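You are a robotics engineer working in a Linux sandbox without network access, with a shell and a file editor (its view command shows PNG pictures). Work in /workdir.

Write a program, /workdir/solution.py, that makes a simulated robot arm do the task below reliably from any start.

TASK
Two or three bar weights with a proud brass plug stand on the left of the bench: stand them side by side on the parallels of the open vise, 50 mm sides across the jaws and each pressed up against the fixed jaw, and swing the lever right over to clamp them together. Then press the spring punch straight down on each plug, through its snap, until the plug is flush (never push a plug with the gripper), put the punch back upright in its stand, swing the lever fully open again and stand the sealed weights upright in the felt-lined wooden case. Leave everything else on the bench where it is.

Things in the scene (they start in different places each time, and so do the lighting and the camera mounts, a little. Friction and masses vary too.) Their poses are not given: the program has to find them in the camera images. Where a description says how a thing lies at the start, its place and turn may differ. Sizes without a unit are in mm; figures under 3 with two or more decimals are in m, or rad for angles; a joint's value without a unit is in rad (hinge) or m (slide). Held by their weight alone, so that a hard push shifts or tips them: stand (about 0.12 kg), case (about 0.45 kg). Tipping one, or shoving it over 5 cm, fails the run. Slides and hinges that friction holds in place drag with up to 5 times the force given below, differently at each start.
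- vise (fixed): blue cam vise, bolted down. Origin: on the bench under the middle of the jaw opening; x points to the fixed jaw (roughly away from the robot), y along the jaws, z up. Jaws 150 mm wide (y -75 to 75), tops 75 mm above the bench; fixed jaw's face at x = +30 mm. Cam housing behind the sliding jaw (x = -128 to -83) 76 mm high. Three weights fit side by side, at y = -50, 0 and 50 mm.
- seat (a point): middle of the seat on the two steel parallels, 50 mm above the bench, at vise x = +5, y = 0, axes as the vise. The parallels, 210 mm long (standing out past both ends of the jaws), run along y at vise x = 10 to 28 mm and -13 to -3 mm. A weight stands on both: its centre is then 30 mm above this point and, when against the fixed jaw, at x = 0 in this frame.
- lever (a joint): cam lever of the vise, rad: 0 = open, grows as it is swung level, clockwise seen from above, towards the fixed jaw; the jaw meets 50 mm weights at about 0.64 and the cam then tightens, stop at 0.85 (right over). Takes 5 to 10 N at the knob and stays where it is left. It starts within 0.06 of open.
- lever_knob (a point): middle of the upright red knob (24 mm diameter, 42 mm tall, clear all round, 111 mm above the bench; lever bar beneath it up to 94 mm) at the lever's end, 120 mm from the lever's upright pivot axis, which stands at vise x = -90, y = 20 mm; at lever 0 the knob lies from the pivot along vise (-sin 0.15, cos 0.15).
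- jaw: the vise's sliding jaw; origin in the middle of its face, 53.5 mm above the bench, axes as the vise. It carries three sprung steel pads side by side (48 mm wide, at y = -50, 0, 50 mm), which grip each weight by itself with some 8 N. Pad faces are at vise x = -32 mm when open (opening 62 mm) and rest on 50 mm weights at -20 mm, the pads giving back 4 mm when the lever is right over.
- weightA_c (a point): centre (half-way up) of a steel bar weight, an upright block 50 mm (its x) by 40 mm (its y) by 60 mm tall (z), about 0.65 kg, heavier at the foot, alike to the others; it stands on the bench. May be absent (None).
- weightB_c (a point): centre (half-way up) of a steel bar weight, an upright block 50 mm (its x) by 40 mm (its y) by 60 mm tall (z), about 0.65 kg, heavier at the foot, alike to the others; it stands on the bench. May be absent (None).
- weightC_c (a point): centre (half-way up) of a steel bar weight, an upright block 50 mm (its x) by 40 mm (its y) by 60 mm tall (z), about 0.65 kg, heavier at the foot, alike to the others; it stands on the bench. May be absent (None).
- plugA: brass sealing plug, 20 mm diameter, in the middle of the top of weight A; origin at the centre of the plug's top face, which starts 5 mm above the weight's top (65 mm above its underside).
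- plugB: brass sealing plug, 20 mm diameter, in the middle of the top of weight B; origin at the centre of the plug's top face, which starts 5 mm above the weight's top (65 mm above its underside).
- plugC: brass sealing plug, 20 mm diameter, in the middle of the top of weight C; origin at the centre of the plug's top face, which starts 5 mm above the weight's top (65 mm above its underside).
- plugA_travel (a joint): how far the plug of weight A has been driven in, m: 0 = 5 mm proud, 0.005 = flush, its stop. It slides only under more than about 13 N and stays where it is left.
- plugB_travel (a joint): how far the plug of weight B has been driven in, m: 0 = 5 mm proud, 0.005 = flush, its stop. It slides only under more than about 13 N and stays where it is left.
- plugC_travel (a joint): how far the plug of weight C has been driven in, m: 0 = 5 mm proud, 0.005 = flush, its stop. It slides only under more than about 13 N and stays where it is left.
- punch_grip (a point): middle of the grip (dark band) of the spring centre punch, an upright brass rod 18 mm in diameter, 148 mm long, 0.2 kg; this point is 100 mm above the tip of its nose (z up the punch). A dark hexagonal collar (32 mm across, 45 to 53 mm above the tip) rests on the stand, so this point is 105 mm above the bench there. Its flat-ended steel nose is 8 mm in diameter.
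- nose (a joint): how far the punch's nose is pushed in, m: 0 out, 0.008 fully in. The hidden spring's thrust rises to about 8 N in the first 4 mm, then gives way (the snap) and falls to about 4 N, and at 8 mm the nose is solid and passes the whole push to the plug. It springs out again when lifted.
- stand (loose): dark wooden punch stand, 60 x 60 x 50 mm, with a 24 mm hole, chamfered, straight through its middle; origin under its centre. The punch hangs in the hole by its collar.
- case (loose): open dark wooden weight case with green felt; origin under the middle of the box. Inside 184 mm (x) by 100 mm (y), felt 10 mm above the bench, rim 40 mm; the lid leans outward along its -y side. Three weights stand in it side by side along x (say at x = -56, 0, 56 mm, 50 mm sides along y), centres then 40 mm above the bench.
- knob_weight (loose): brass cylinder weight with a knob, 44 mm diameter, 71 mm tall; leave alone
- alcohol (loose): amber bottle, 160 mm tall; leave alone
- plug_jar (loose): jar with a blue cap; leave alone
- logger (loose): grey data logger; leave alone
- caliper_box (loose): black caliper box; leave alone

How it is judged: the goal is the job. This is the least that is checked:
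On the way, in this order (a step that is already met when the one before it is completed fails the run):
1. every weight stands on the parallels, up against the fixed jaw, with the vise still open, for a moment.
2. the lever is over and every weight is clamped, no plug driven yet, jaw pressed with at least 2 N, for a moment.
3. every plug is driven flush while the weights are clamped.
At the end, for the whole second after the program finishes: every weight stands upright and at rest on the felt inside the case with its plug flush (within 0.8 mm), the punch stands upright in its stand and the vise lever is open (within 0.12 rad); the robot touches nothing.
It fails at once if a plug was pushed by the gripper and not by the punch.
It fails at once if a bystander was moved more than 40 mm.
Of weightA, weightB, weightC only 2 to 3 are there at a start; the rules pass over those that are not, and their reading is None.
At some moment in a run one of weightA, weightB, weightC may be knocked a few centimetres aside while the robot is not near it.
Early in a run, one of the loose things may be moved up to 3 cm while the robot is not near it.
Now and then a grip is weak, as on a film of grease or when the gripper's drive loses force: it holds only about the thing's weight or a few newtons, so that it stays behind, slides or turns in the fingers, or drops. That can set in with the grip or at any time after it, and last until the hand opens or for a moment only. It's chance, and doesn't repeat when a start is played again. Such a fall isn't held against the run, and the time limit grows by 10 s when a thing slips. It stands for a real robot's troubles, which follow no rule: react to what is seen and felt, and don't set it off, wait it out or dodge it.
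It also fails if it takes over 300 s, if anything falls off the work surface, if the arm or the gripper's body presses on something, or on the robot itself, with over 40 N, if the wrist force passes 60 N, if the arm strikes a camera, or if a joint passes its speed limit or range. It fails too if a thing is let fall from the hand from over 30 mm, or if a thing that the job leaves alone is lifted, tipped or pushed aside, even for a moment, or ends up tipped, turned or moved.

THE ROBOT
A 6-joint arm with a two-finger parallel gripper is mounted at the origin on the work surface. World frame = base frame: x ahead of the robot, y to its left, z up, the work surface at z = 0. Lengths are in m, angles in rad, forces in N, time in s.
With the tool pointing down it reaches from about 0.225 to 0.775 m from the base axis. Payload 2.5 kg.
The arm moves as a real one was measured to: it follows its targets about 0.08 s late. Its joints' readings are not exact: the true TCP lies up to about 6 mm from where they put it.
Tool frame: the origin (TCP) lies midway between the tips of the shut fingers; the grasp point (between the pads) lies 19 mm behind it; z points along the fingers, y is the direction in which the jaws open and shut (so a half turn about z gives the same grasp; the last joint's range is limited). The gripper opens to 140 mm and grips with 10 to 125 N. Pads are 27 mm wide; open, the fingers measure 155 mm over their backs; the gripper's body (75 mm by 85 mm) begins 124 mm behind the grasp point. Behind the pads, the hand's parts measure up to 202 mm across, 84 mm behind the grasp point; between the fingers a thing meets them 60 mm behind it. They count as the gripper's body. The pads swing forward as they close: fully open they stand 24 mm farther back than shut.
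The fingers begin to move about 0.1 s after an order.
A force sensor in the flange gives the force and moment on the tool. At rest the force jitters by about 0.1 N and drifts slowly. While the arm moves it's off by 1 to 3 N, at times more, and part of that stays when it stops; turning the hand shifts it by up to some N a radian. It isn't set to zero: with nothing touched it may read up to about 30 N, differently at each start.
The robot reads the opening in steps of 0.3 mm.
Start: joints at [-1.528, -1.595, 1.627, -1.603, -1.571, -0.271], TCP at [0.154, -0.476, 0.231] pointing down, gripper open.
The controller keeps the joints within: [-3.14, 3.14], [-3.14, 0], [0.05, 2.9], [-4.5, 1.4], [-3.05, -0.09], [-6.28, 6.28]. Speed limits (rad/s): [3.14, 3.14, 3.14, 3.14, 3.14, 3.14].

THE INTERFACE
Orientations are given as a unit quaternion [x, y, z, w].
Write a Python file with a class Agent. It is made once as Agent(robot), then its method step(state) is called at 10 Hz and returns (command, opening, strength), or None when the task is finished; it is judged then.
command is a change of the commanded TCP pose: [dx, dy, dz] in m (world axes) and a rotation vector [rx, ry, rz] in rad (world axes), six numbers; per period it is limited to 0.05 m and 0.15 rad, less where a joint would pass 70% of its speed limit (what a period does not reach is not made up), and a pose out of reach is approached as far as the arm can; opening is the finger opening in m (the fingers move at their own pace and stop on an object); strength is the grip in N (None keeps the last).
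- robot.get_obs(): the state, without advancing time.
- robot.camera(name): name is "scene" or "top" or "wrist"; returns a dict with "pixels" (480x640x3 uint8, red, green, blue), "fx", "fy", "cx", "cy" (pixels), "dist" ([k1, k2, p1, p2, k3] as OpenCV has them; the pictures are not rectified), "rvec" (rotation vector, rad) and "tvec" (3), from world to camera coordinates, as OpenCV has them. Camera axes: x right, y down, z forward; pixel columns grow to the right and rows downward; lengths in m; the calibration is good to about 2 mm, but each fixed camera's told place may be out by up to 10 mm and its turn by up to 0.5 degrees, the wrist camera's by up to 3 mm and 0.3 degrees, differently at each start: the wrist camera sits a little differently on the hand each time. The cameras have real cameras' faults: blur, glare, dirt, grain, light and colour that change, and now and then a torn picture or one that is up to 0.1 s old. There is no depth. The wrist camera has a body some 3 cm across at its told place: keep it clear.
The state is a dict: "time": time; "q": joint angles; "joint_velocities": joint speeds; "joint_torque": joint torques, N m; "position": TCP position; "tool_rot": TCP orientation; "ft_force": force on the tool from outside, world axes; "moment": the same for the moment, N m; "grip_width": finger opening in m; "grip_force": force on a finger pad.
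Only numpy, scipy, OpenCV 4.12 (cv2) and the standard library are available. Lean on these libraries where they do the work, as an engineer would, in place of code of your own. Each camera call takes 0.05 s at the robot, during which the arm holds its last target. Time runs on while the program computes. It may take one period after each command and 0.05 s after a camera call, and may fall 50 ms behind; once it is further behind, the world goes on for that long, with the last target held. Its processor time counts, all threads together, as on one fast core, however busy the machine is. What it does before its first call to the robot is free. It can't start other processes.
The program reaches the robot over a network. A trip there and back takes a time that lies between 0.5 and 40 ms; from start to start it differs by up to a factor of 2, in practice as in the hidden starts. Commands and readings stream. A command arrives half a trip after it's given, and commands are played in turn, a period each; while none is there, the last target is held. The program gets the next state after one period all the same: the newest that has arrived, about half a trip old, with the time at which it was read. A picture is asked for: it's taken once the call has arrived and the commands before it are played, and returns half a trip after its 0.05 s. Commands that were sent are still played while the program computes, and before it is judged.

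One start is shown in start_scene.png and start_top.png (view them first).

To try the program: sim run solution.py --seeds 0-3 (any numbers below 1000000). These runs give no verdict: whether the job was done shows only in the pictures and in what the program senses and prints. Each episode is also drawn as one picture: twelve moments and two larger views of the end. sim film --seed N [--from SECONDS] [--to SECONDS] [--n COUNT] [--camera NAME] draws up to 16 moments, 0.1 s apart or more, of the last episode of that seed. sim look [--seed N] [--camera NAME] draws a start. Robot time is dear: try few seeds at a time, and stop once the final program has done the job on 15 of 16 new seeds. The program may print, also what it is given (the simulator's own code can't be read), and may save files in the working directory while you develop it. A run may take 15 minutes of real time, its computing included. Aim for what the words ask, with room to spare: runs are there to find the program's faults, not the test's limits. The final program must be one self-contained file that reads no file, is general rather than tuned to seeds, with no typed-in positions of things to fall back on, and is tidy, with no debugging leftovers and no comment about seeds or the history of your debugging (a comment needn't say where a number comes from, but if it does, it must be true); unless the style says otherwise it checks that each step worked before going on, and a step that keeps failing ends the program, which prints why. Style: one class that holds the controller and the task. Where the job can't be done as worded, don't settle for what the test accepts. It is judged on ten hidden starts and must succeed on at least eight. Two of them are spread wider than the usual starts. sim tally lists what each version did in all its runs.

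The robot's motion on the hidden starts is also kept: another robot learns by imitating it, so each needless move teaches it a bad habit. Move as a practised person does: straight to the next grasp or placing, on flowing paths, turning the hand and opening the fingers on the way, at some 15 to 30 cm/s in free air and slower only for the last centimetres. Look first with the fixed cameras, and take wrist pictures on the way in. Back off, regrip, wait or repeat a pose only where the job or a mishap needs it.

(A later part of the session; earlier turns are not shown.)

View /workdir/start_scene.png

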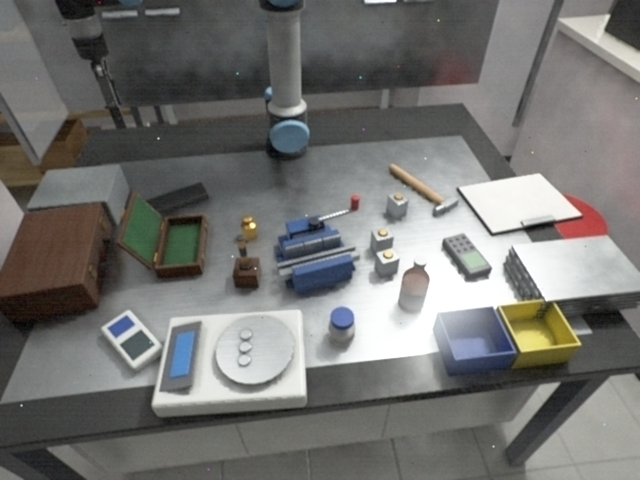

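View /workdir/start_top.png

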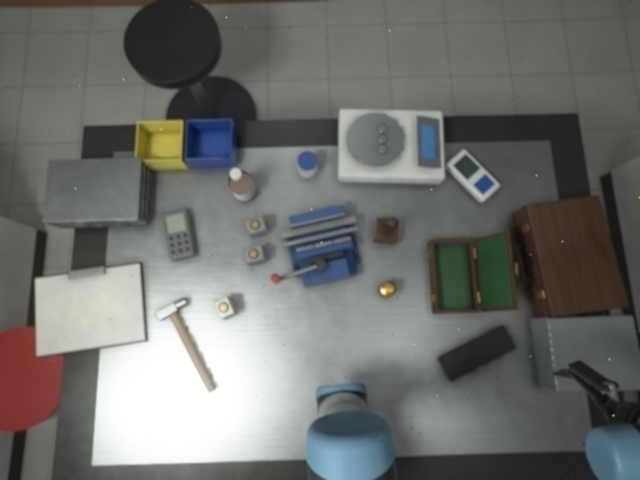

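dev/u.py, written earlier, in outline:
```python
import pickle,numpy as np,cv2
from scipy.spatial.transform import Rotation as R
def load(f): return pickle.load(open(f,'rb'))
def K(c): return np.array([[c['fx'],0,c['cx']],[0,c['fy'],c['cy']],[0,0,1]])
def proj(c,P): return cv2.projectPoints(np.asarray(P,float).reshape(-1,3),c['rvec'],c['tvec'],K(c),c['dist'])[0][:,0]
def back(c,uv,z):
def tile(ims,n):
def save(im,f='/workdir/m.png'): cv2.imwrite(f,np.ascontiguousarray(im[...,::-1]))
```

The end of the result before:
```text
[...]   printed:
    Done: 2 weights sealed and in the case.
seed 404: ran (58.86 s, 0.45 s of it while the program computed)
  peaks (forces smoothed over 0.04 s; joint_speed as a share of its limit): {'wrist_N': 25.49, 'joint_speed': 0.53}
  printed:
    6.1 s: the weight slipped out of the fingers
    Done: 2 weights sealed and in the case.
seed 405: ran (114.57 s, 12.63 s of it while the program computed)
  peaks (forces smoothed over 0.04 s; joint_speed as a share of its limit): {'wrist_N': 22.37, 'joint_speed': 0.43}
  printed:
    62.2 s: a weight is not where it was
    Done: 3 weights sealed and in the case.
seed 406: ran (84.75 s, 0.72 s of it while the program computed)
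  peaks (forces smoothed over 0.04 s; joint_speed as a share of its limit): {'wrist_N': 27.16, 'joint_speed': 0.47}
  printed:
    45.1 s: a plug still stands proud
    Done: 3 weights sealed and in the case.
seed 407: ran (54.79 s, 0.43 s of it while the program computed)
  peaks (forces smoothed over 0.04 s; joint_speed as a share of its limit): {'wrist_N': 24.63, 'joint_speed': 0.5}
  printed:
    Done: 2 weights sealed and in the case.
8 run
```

```bash
cd /workdir && sim film --seed 406 --from 32 --to 57 --n 16 --camera wrist; cd dev; cat > ends.py <<'E'
from u import *; import glob,sys
ims=[]
for s in range(int(sys.argv[1]),int(sys.argv[2])+1):
    im=cv2.imread(sorted(glob.glob(f'../pics/film_*_{s}.png'))[-1]); ims.append(np.hstack([np.vstack([im[:225,:300],im[450:675,900:]]),im[675:,150:480],im[675:,720:1090]])[...,::-1])
save(tile(ims,2))
E
python3 ends.py 400 407
```

View /workdir/m.png

View /workdir/pics/part_14_406.png

```text
picture: /workdir/pics/part_14_406.png
```

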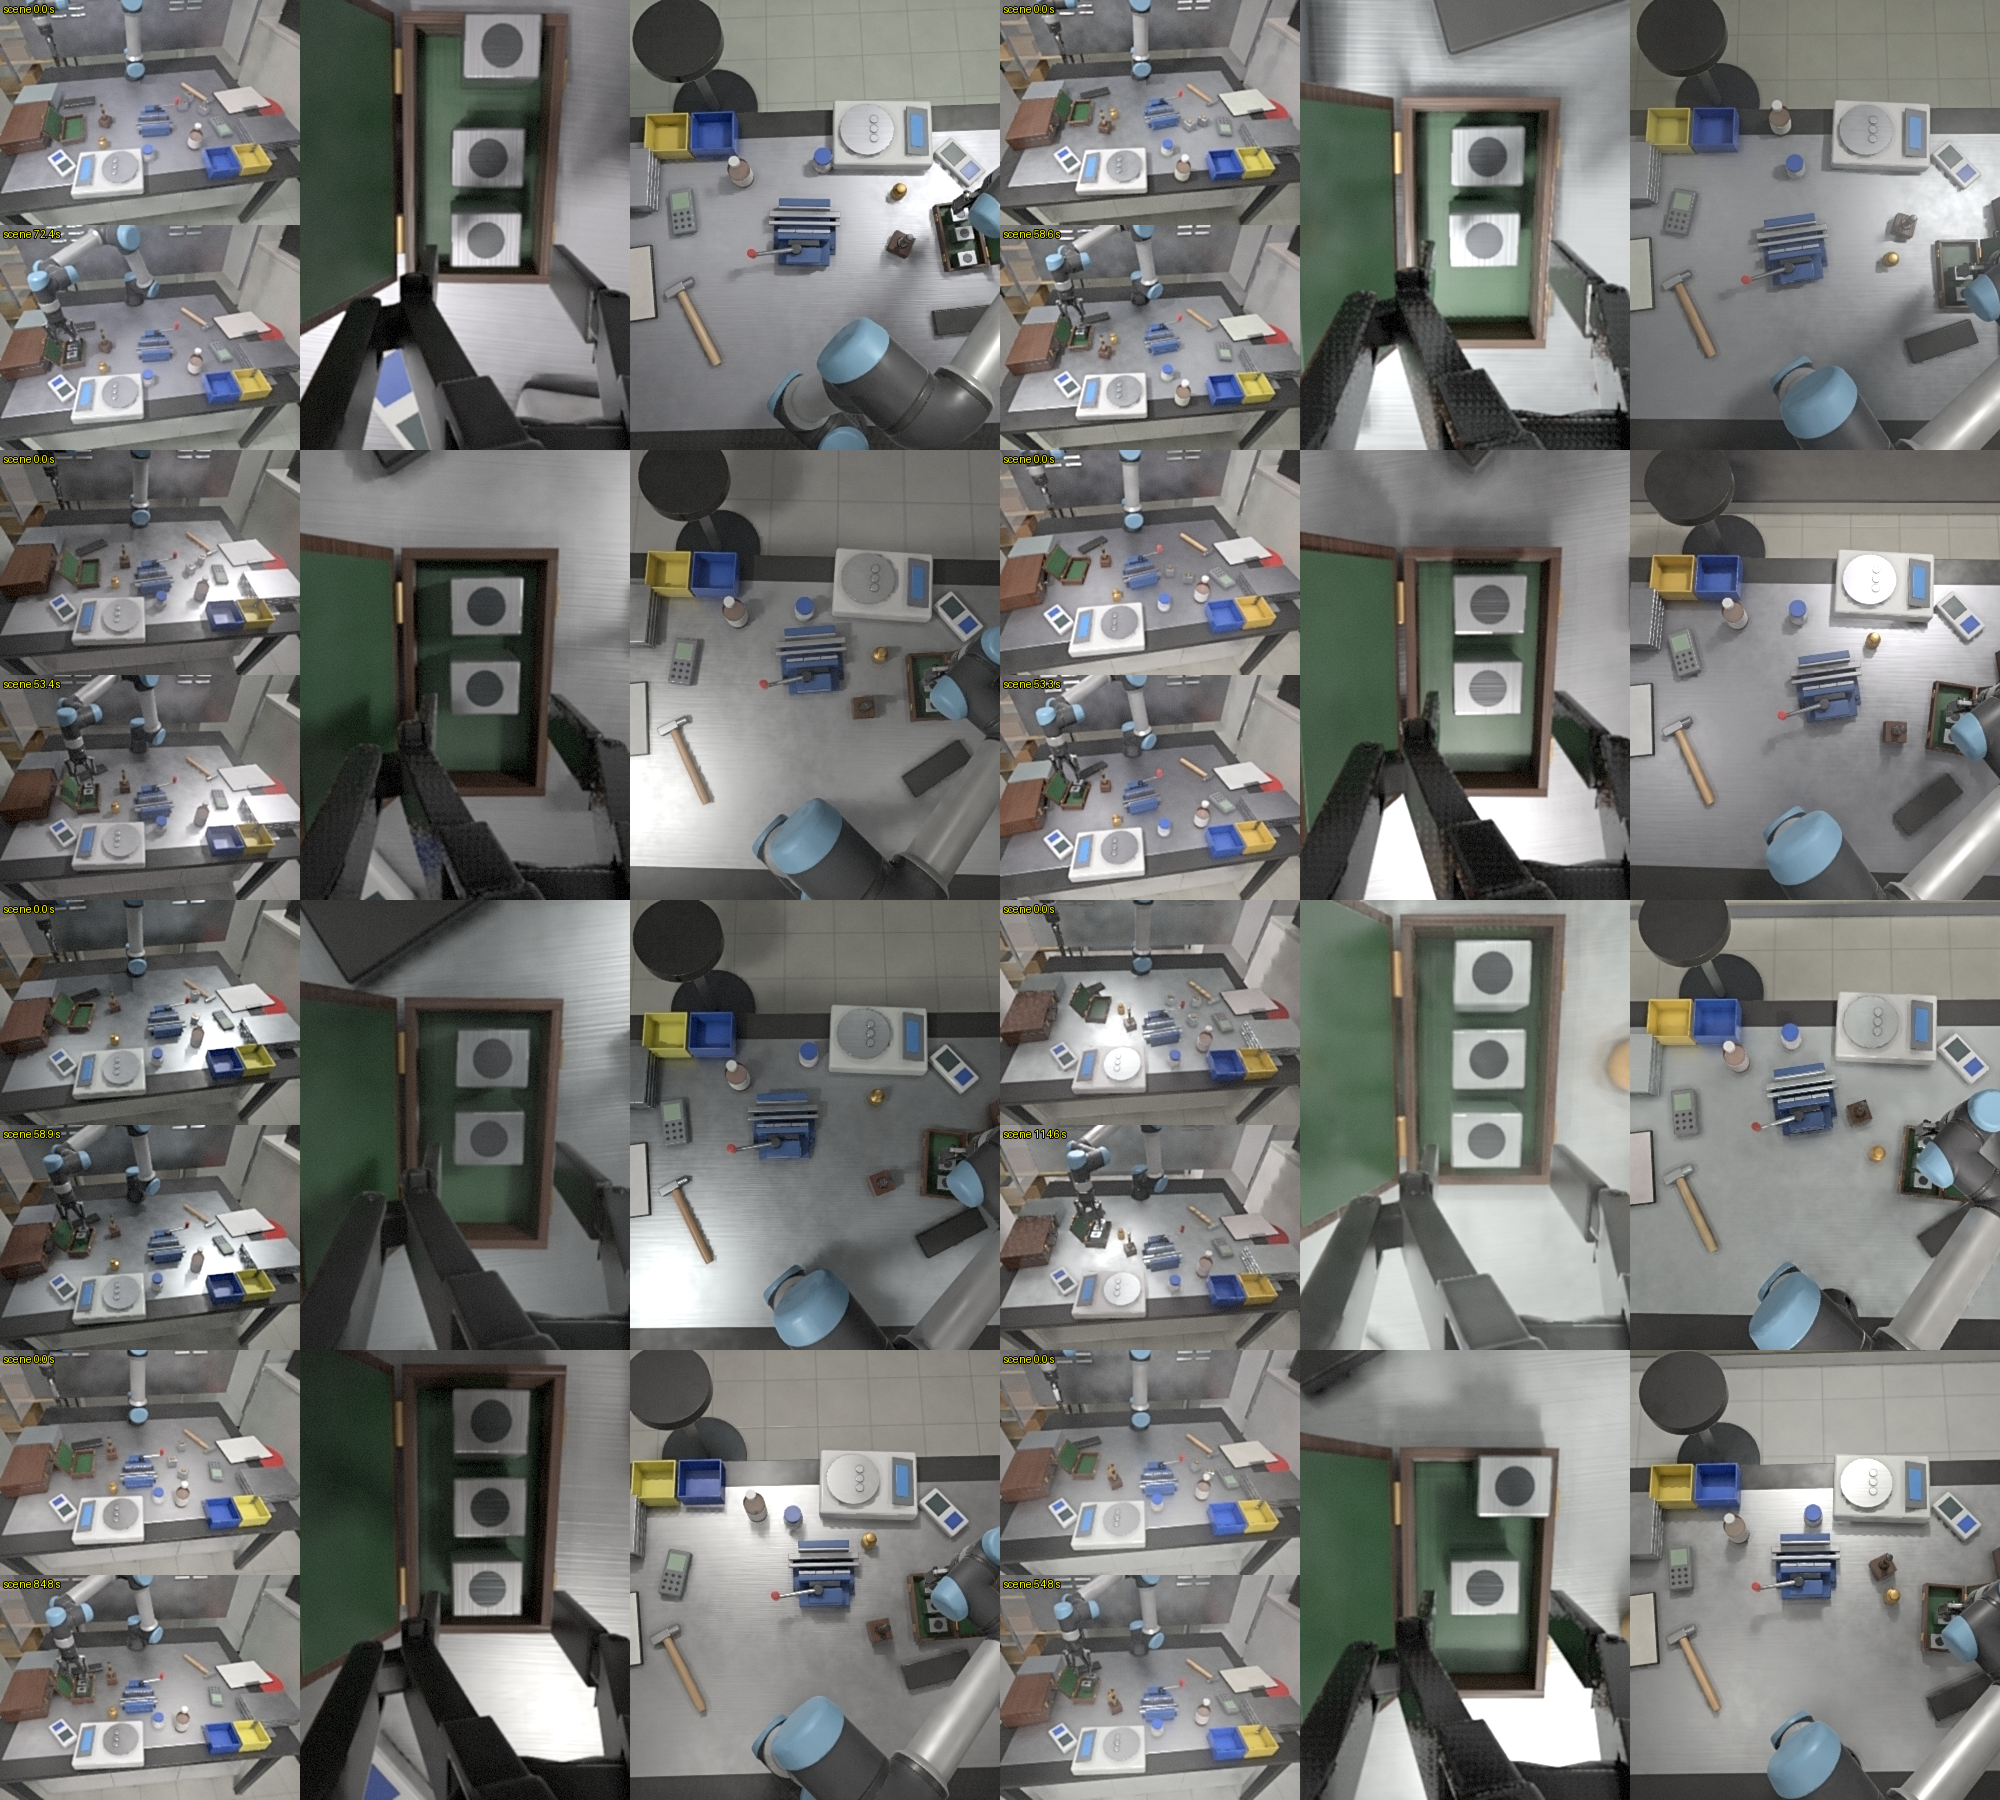

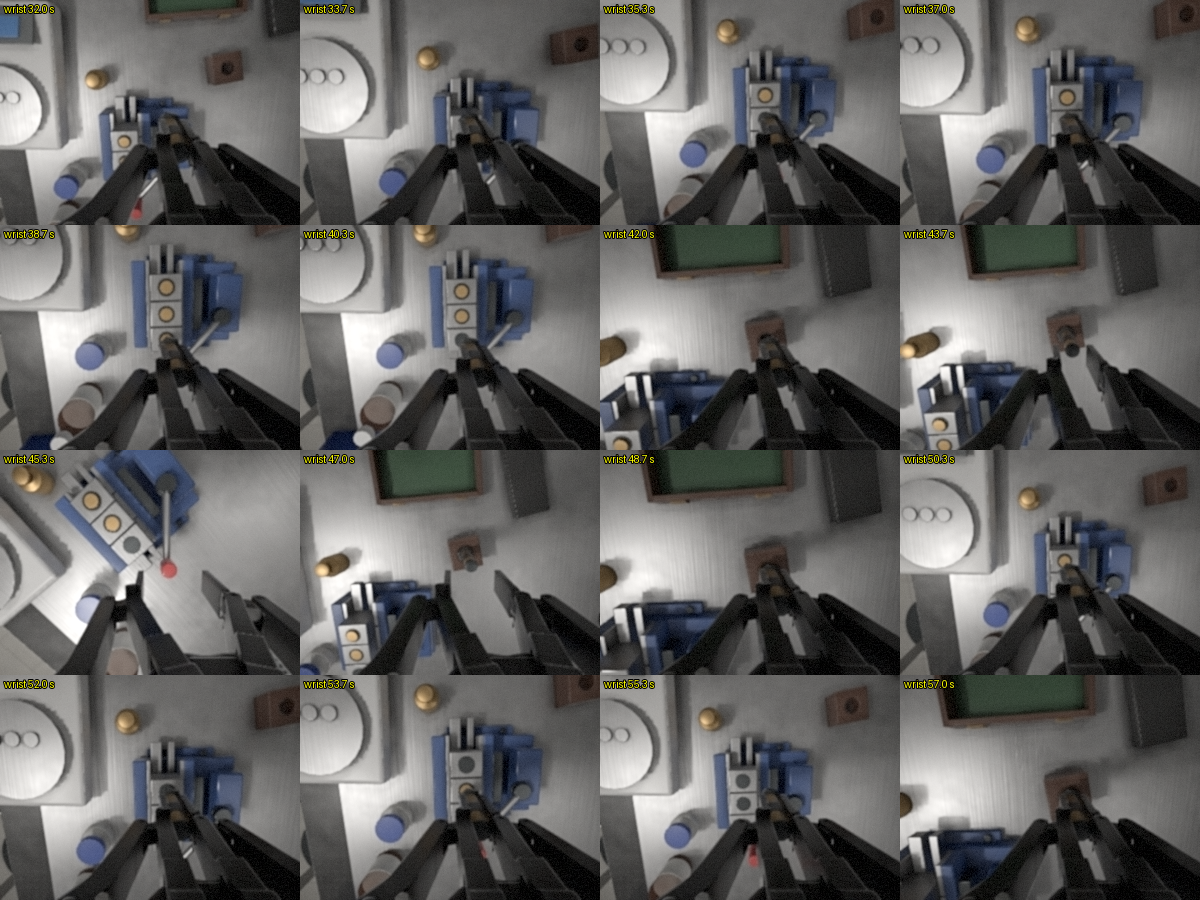

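```bash
cd /workdir && sim run solution.py --seeds 408-415 | grep -v drawn; cd dev; python3 ends.py 408 415
```

View /workdir/m.png

```text
seed 408: ran (70.61 s, 0.55 s of it while the program computed)
  peaks (forces smoothed over 0.04 s; joint_speed as a share of its limit): {'wrist_N': 25.35, 'joint_speed': 0.33}
  printed:
    Done: 3 weights sealed and in the case.
seed 409: ran (53.18 s, 0.4 s of it while the program computed)
  peaks (forces smoothed over 0.04 s; joint_speed as a share of its limit): {'wrist_N': 26.93, 'joint_speed': 0.35}
  printed:
    Done: 2 weights sealed and in the case.
seed 410: ran (74.29 s, 0.57 s of it while the program computed)
  peaks (forces smoothed over 0.04 s; joint_speed as a share of its limit): {'wrist_N': 26.11, 'joint_speed': 0.39}
  printed:
    Done: 3 weights sealed and in the case.
seed 411: ran (61.99 s, 0.63 s of it while the program computed)
  peaks (forces smoothed over 0.04 s; joint_speed as a share of its limit): {'wrist_N': 23.02, 'joint_speed': 0.38}
  printed:
    19.9 s: a weight is not on its seat
    Done: 2 weights sealed and in the case.
seed 412: ran (73.77 s, 0.65 s of it while the program computed)
  peaks (forces smoothed over 0.04 s; joint_speed as a share of its limit): {'wrist_N': 26.15, 'joint_speed': 0.48}
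  printed:
    51.5 s: the weight slipped out of the fingers
    Done: 3 weights sealed and in the case.
seed 413: ran (71.18 s, 0.61 s of it while the program computed)
  peaks (forces smoothed over 0.04 s; joint_speed as a share of its limit): {'wrist_N': 25.0, 'joint_speed': 0.41}
  printed:
    Done: 3 weights sealed and in the case.
seed 414: ran (71.28 s, 0.63 s of it while the program computed)
  peaks (forces smoothed over 0.04 s; joint_speed as a share of its limit): {'wrist_N': 26.3, 'joint_speed': 0.48}
  printed:
    Done: 3 weights sealed and in the case.
seed 415: ran (54.34 s, 0.43 s of it while the program computed)
  peaks (forces smoothed over 0.04 s; joint_speed as a share of its limit): {'wrist_N': 27.85, 'joint_speed': 0.44}
  printed:
    Done: 2 weights sealed and in the case.
8 run
```

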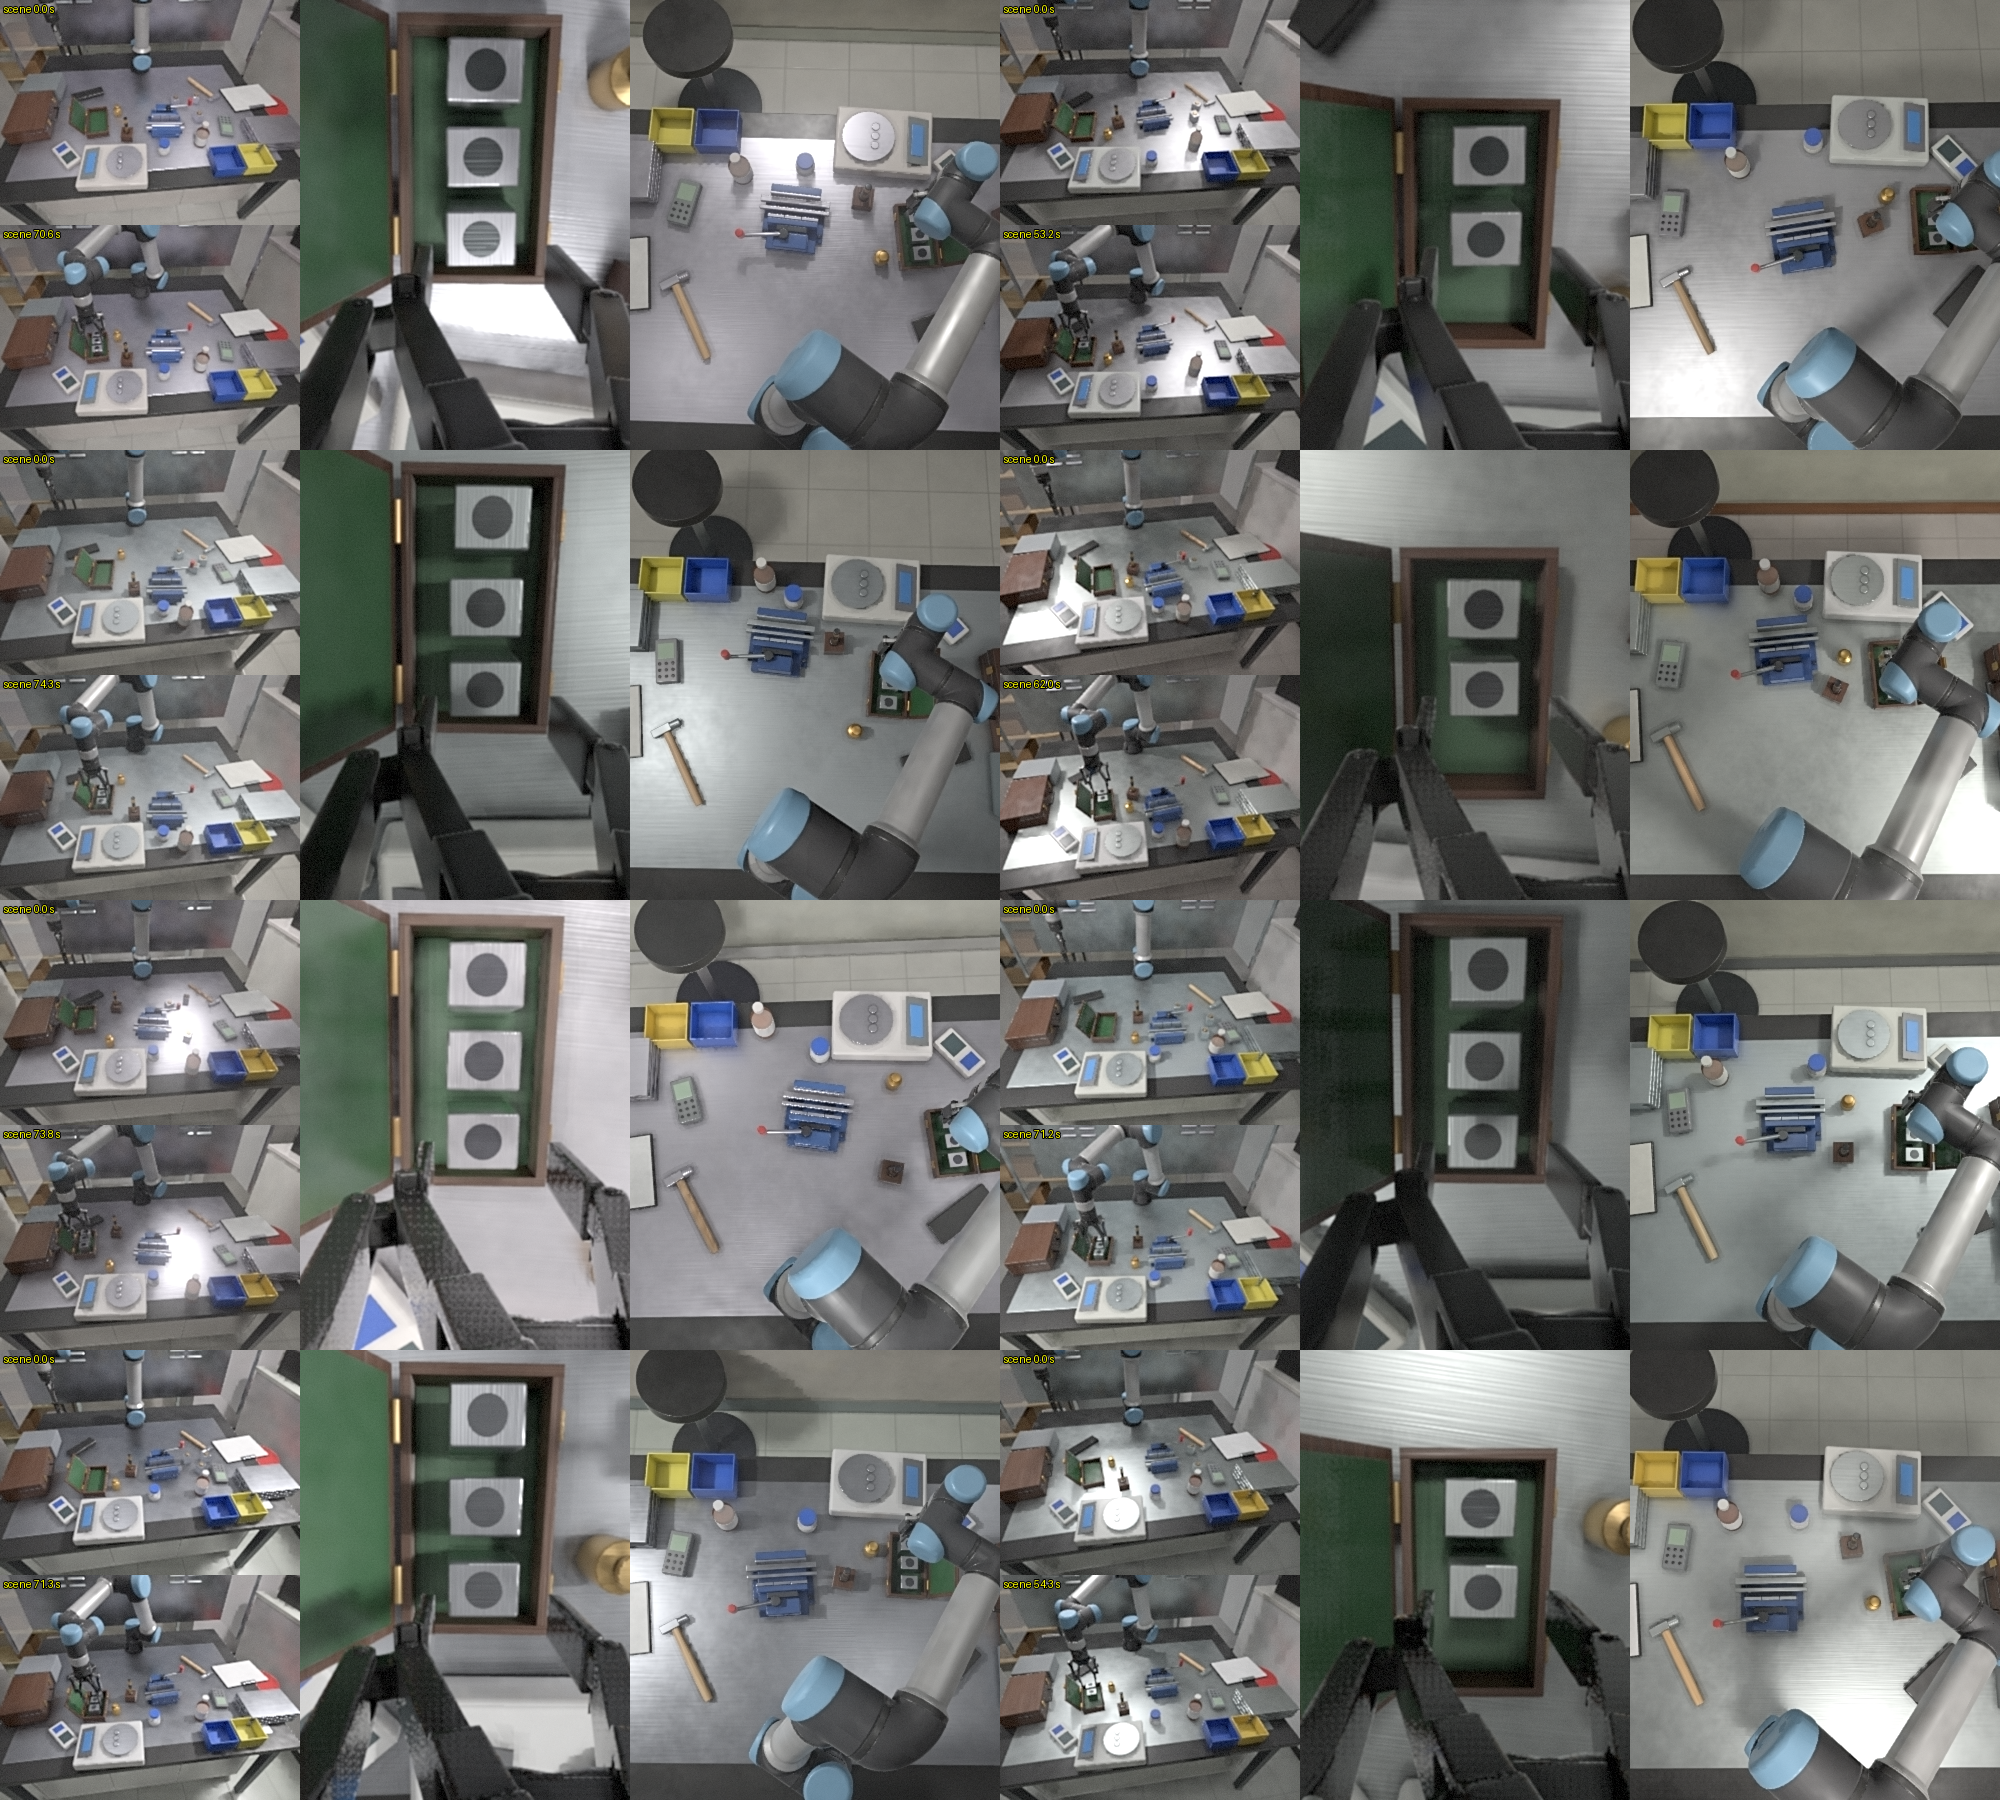

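```bash
cd /workdir && sim film --seed 405 --from 56 --to 112 --n 12 --camera top; rm -f m.png n.png; md5sum solution.py; grep -nE "^(import|from)|open\(" solution.py; sim tally | tail -6
```

View /workdir/pics/part_15_405.png

```text
picture: /workdir/pics/part_15_405.png
f5458c0d65b26b7c3e9e06006ff95dc6  solution.py
8:from types import SimpleNamespace
10:import cv2
11:import numpy as np
12:from scipy.optimize import minimize
13:from scipy.spatial.transform import Rotation
version 25, dev/knocking.py: 2 runs, on seeds 210,212; peak wrist force 27 N, highest fall 13 mm, largest shift of a thing to be left alone 0 mm
version 26, dev/knocking.py: 3 runs, on seeds 210,212,214; peak wrist force 27 N, highest fall 13 mm, largest shift of a thing to be left alone 0 mm
version 27, dev/knocking.py: 1 runs, on seeds 212; peak wrist force 25 N, highest fall 10 mm, largest shift of a thing to be left alone 0 mm
version 28, solution.py: 8 runs, on seeds 300-307; peak wrist force 34 N, highest fall 0 mm, largest shift of a thing to be left alone 0 mm
version 29, dev/logged.py: 2 runs, on seeds 300,303; peak wrist force 27 N, highest fall 0 mm, largest shift of a thing to be left alone 0 mm
version 30, solution.py as it stands: 16 runs, on seeds 400-415; peak wrist force 29 N, highest fall 10 mm, largest shift of a thing to be left alone 0 mm
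```

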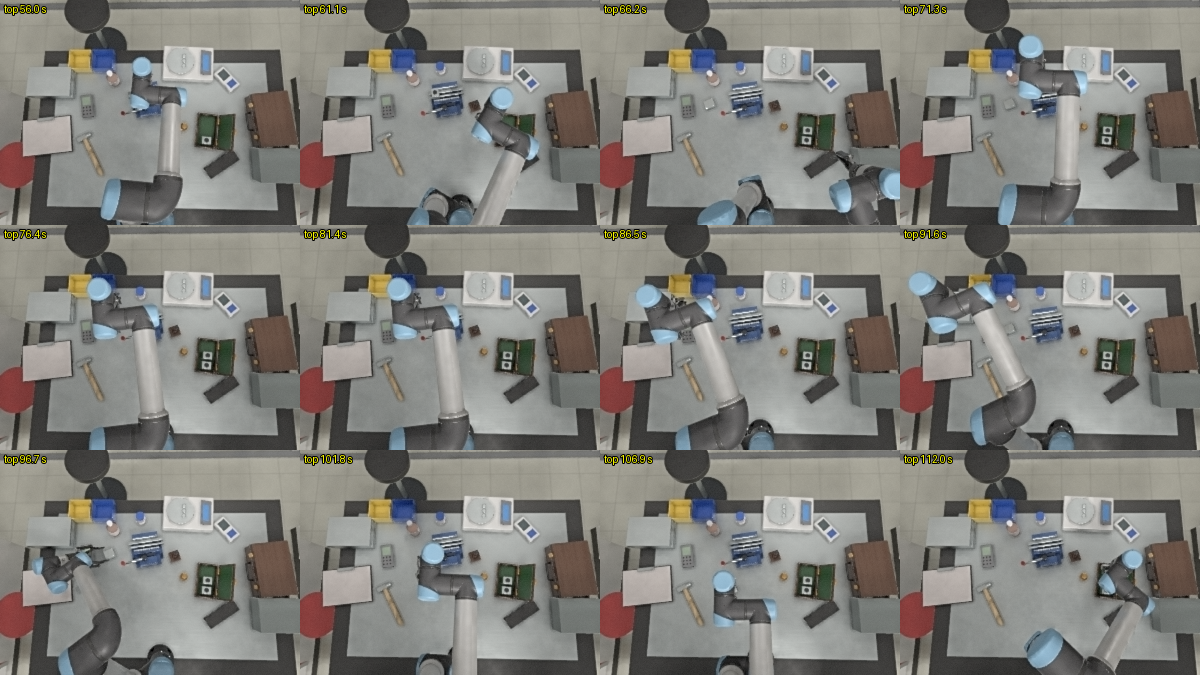

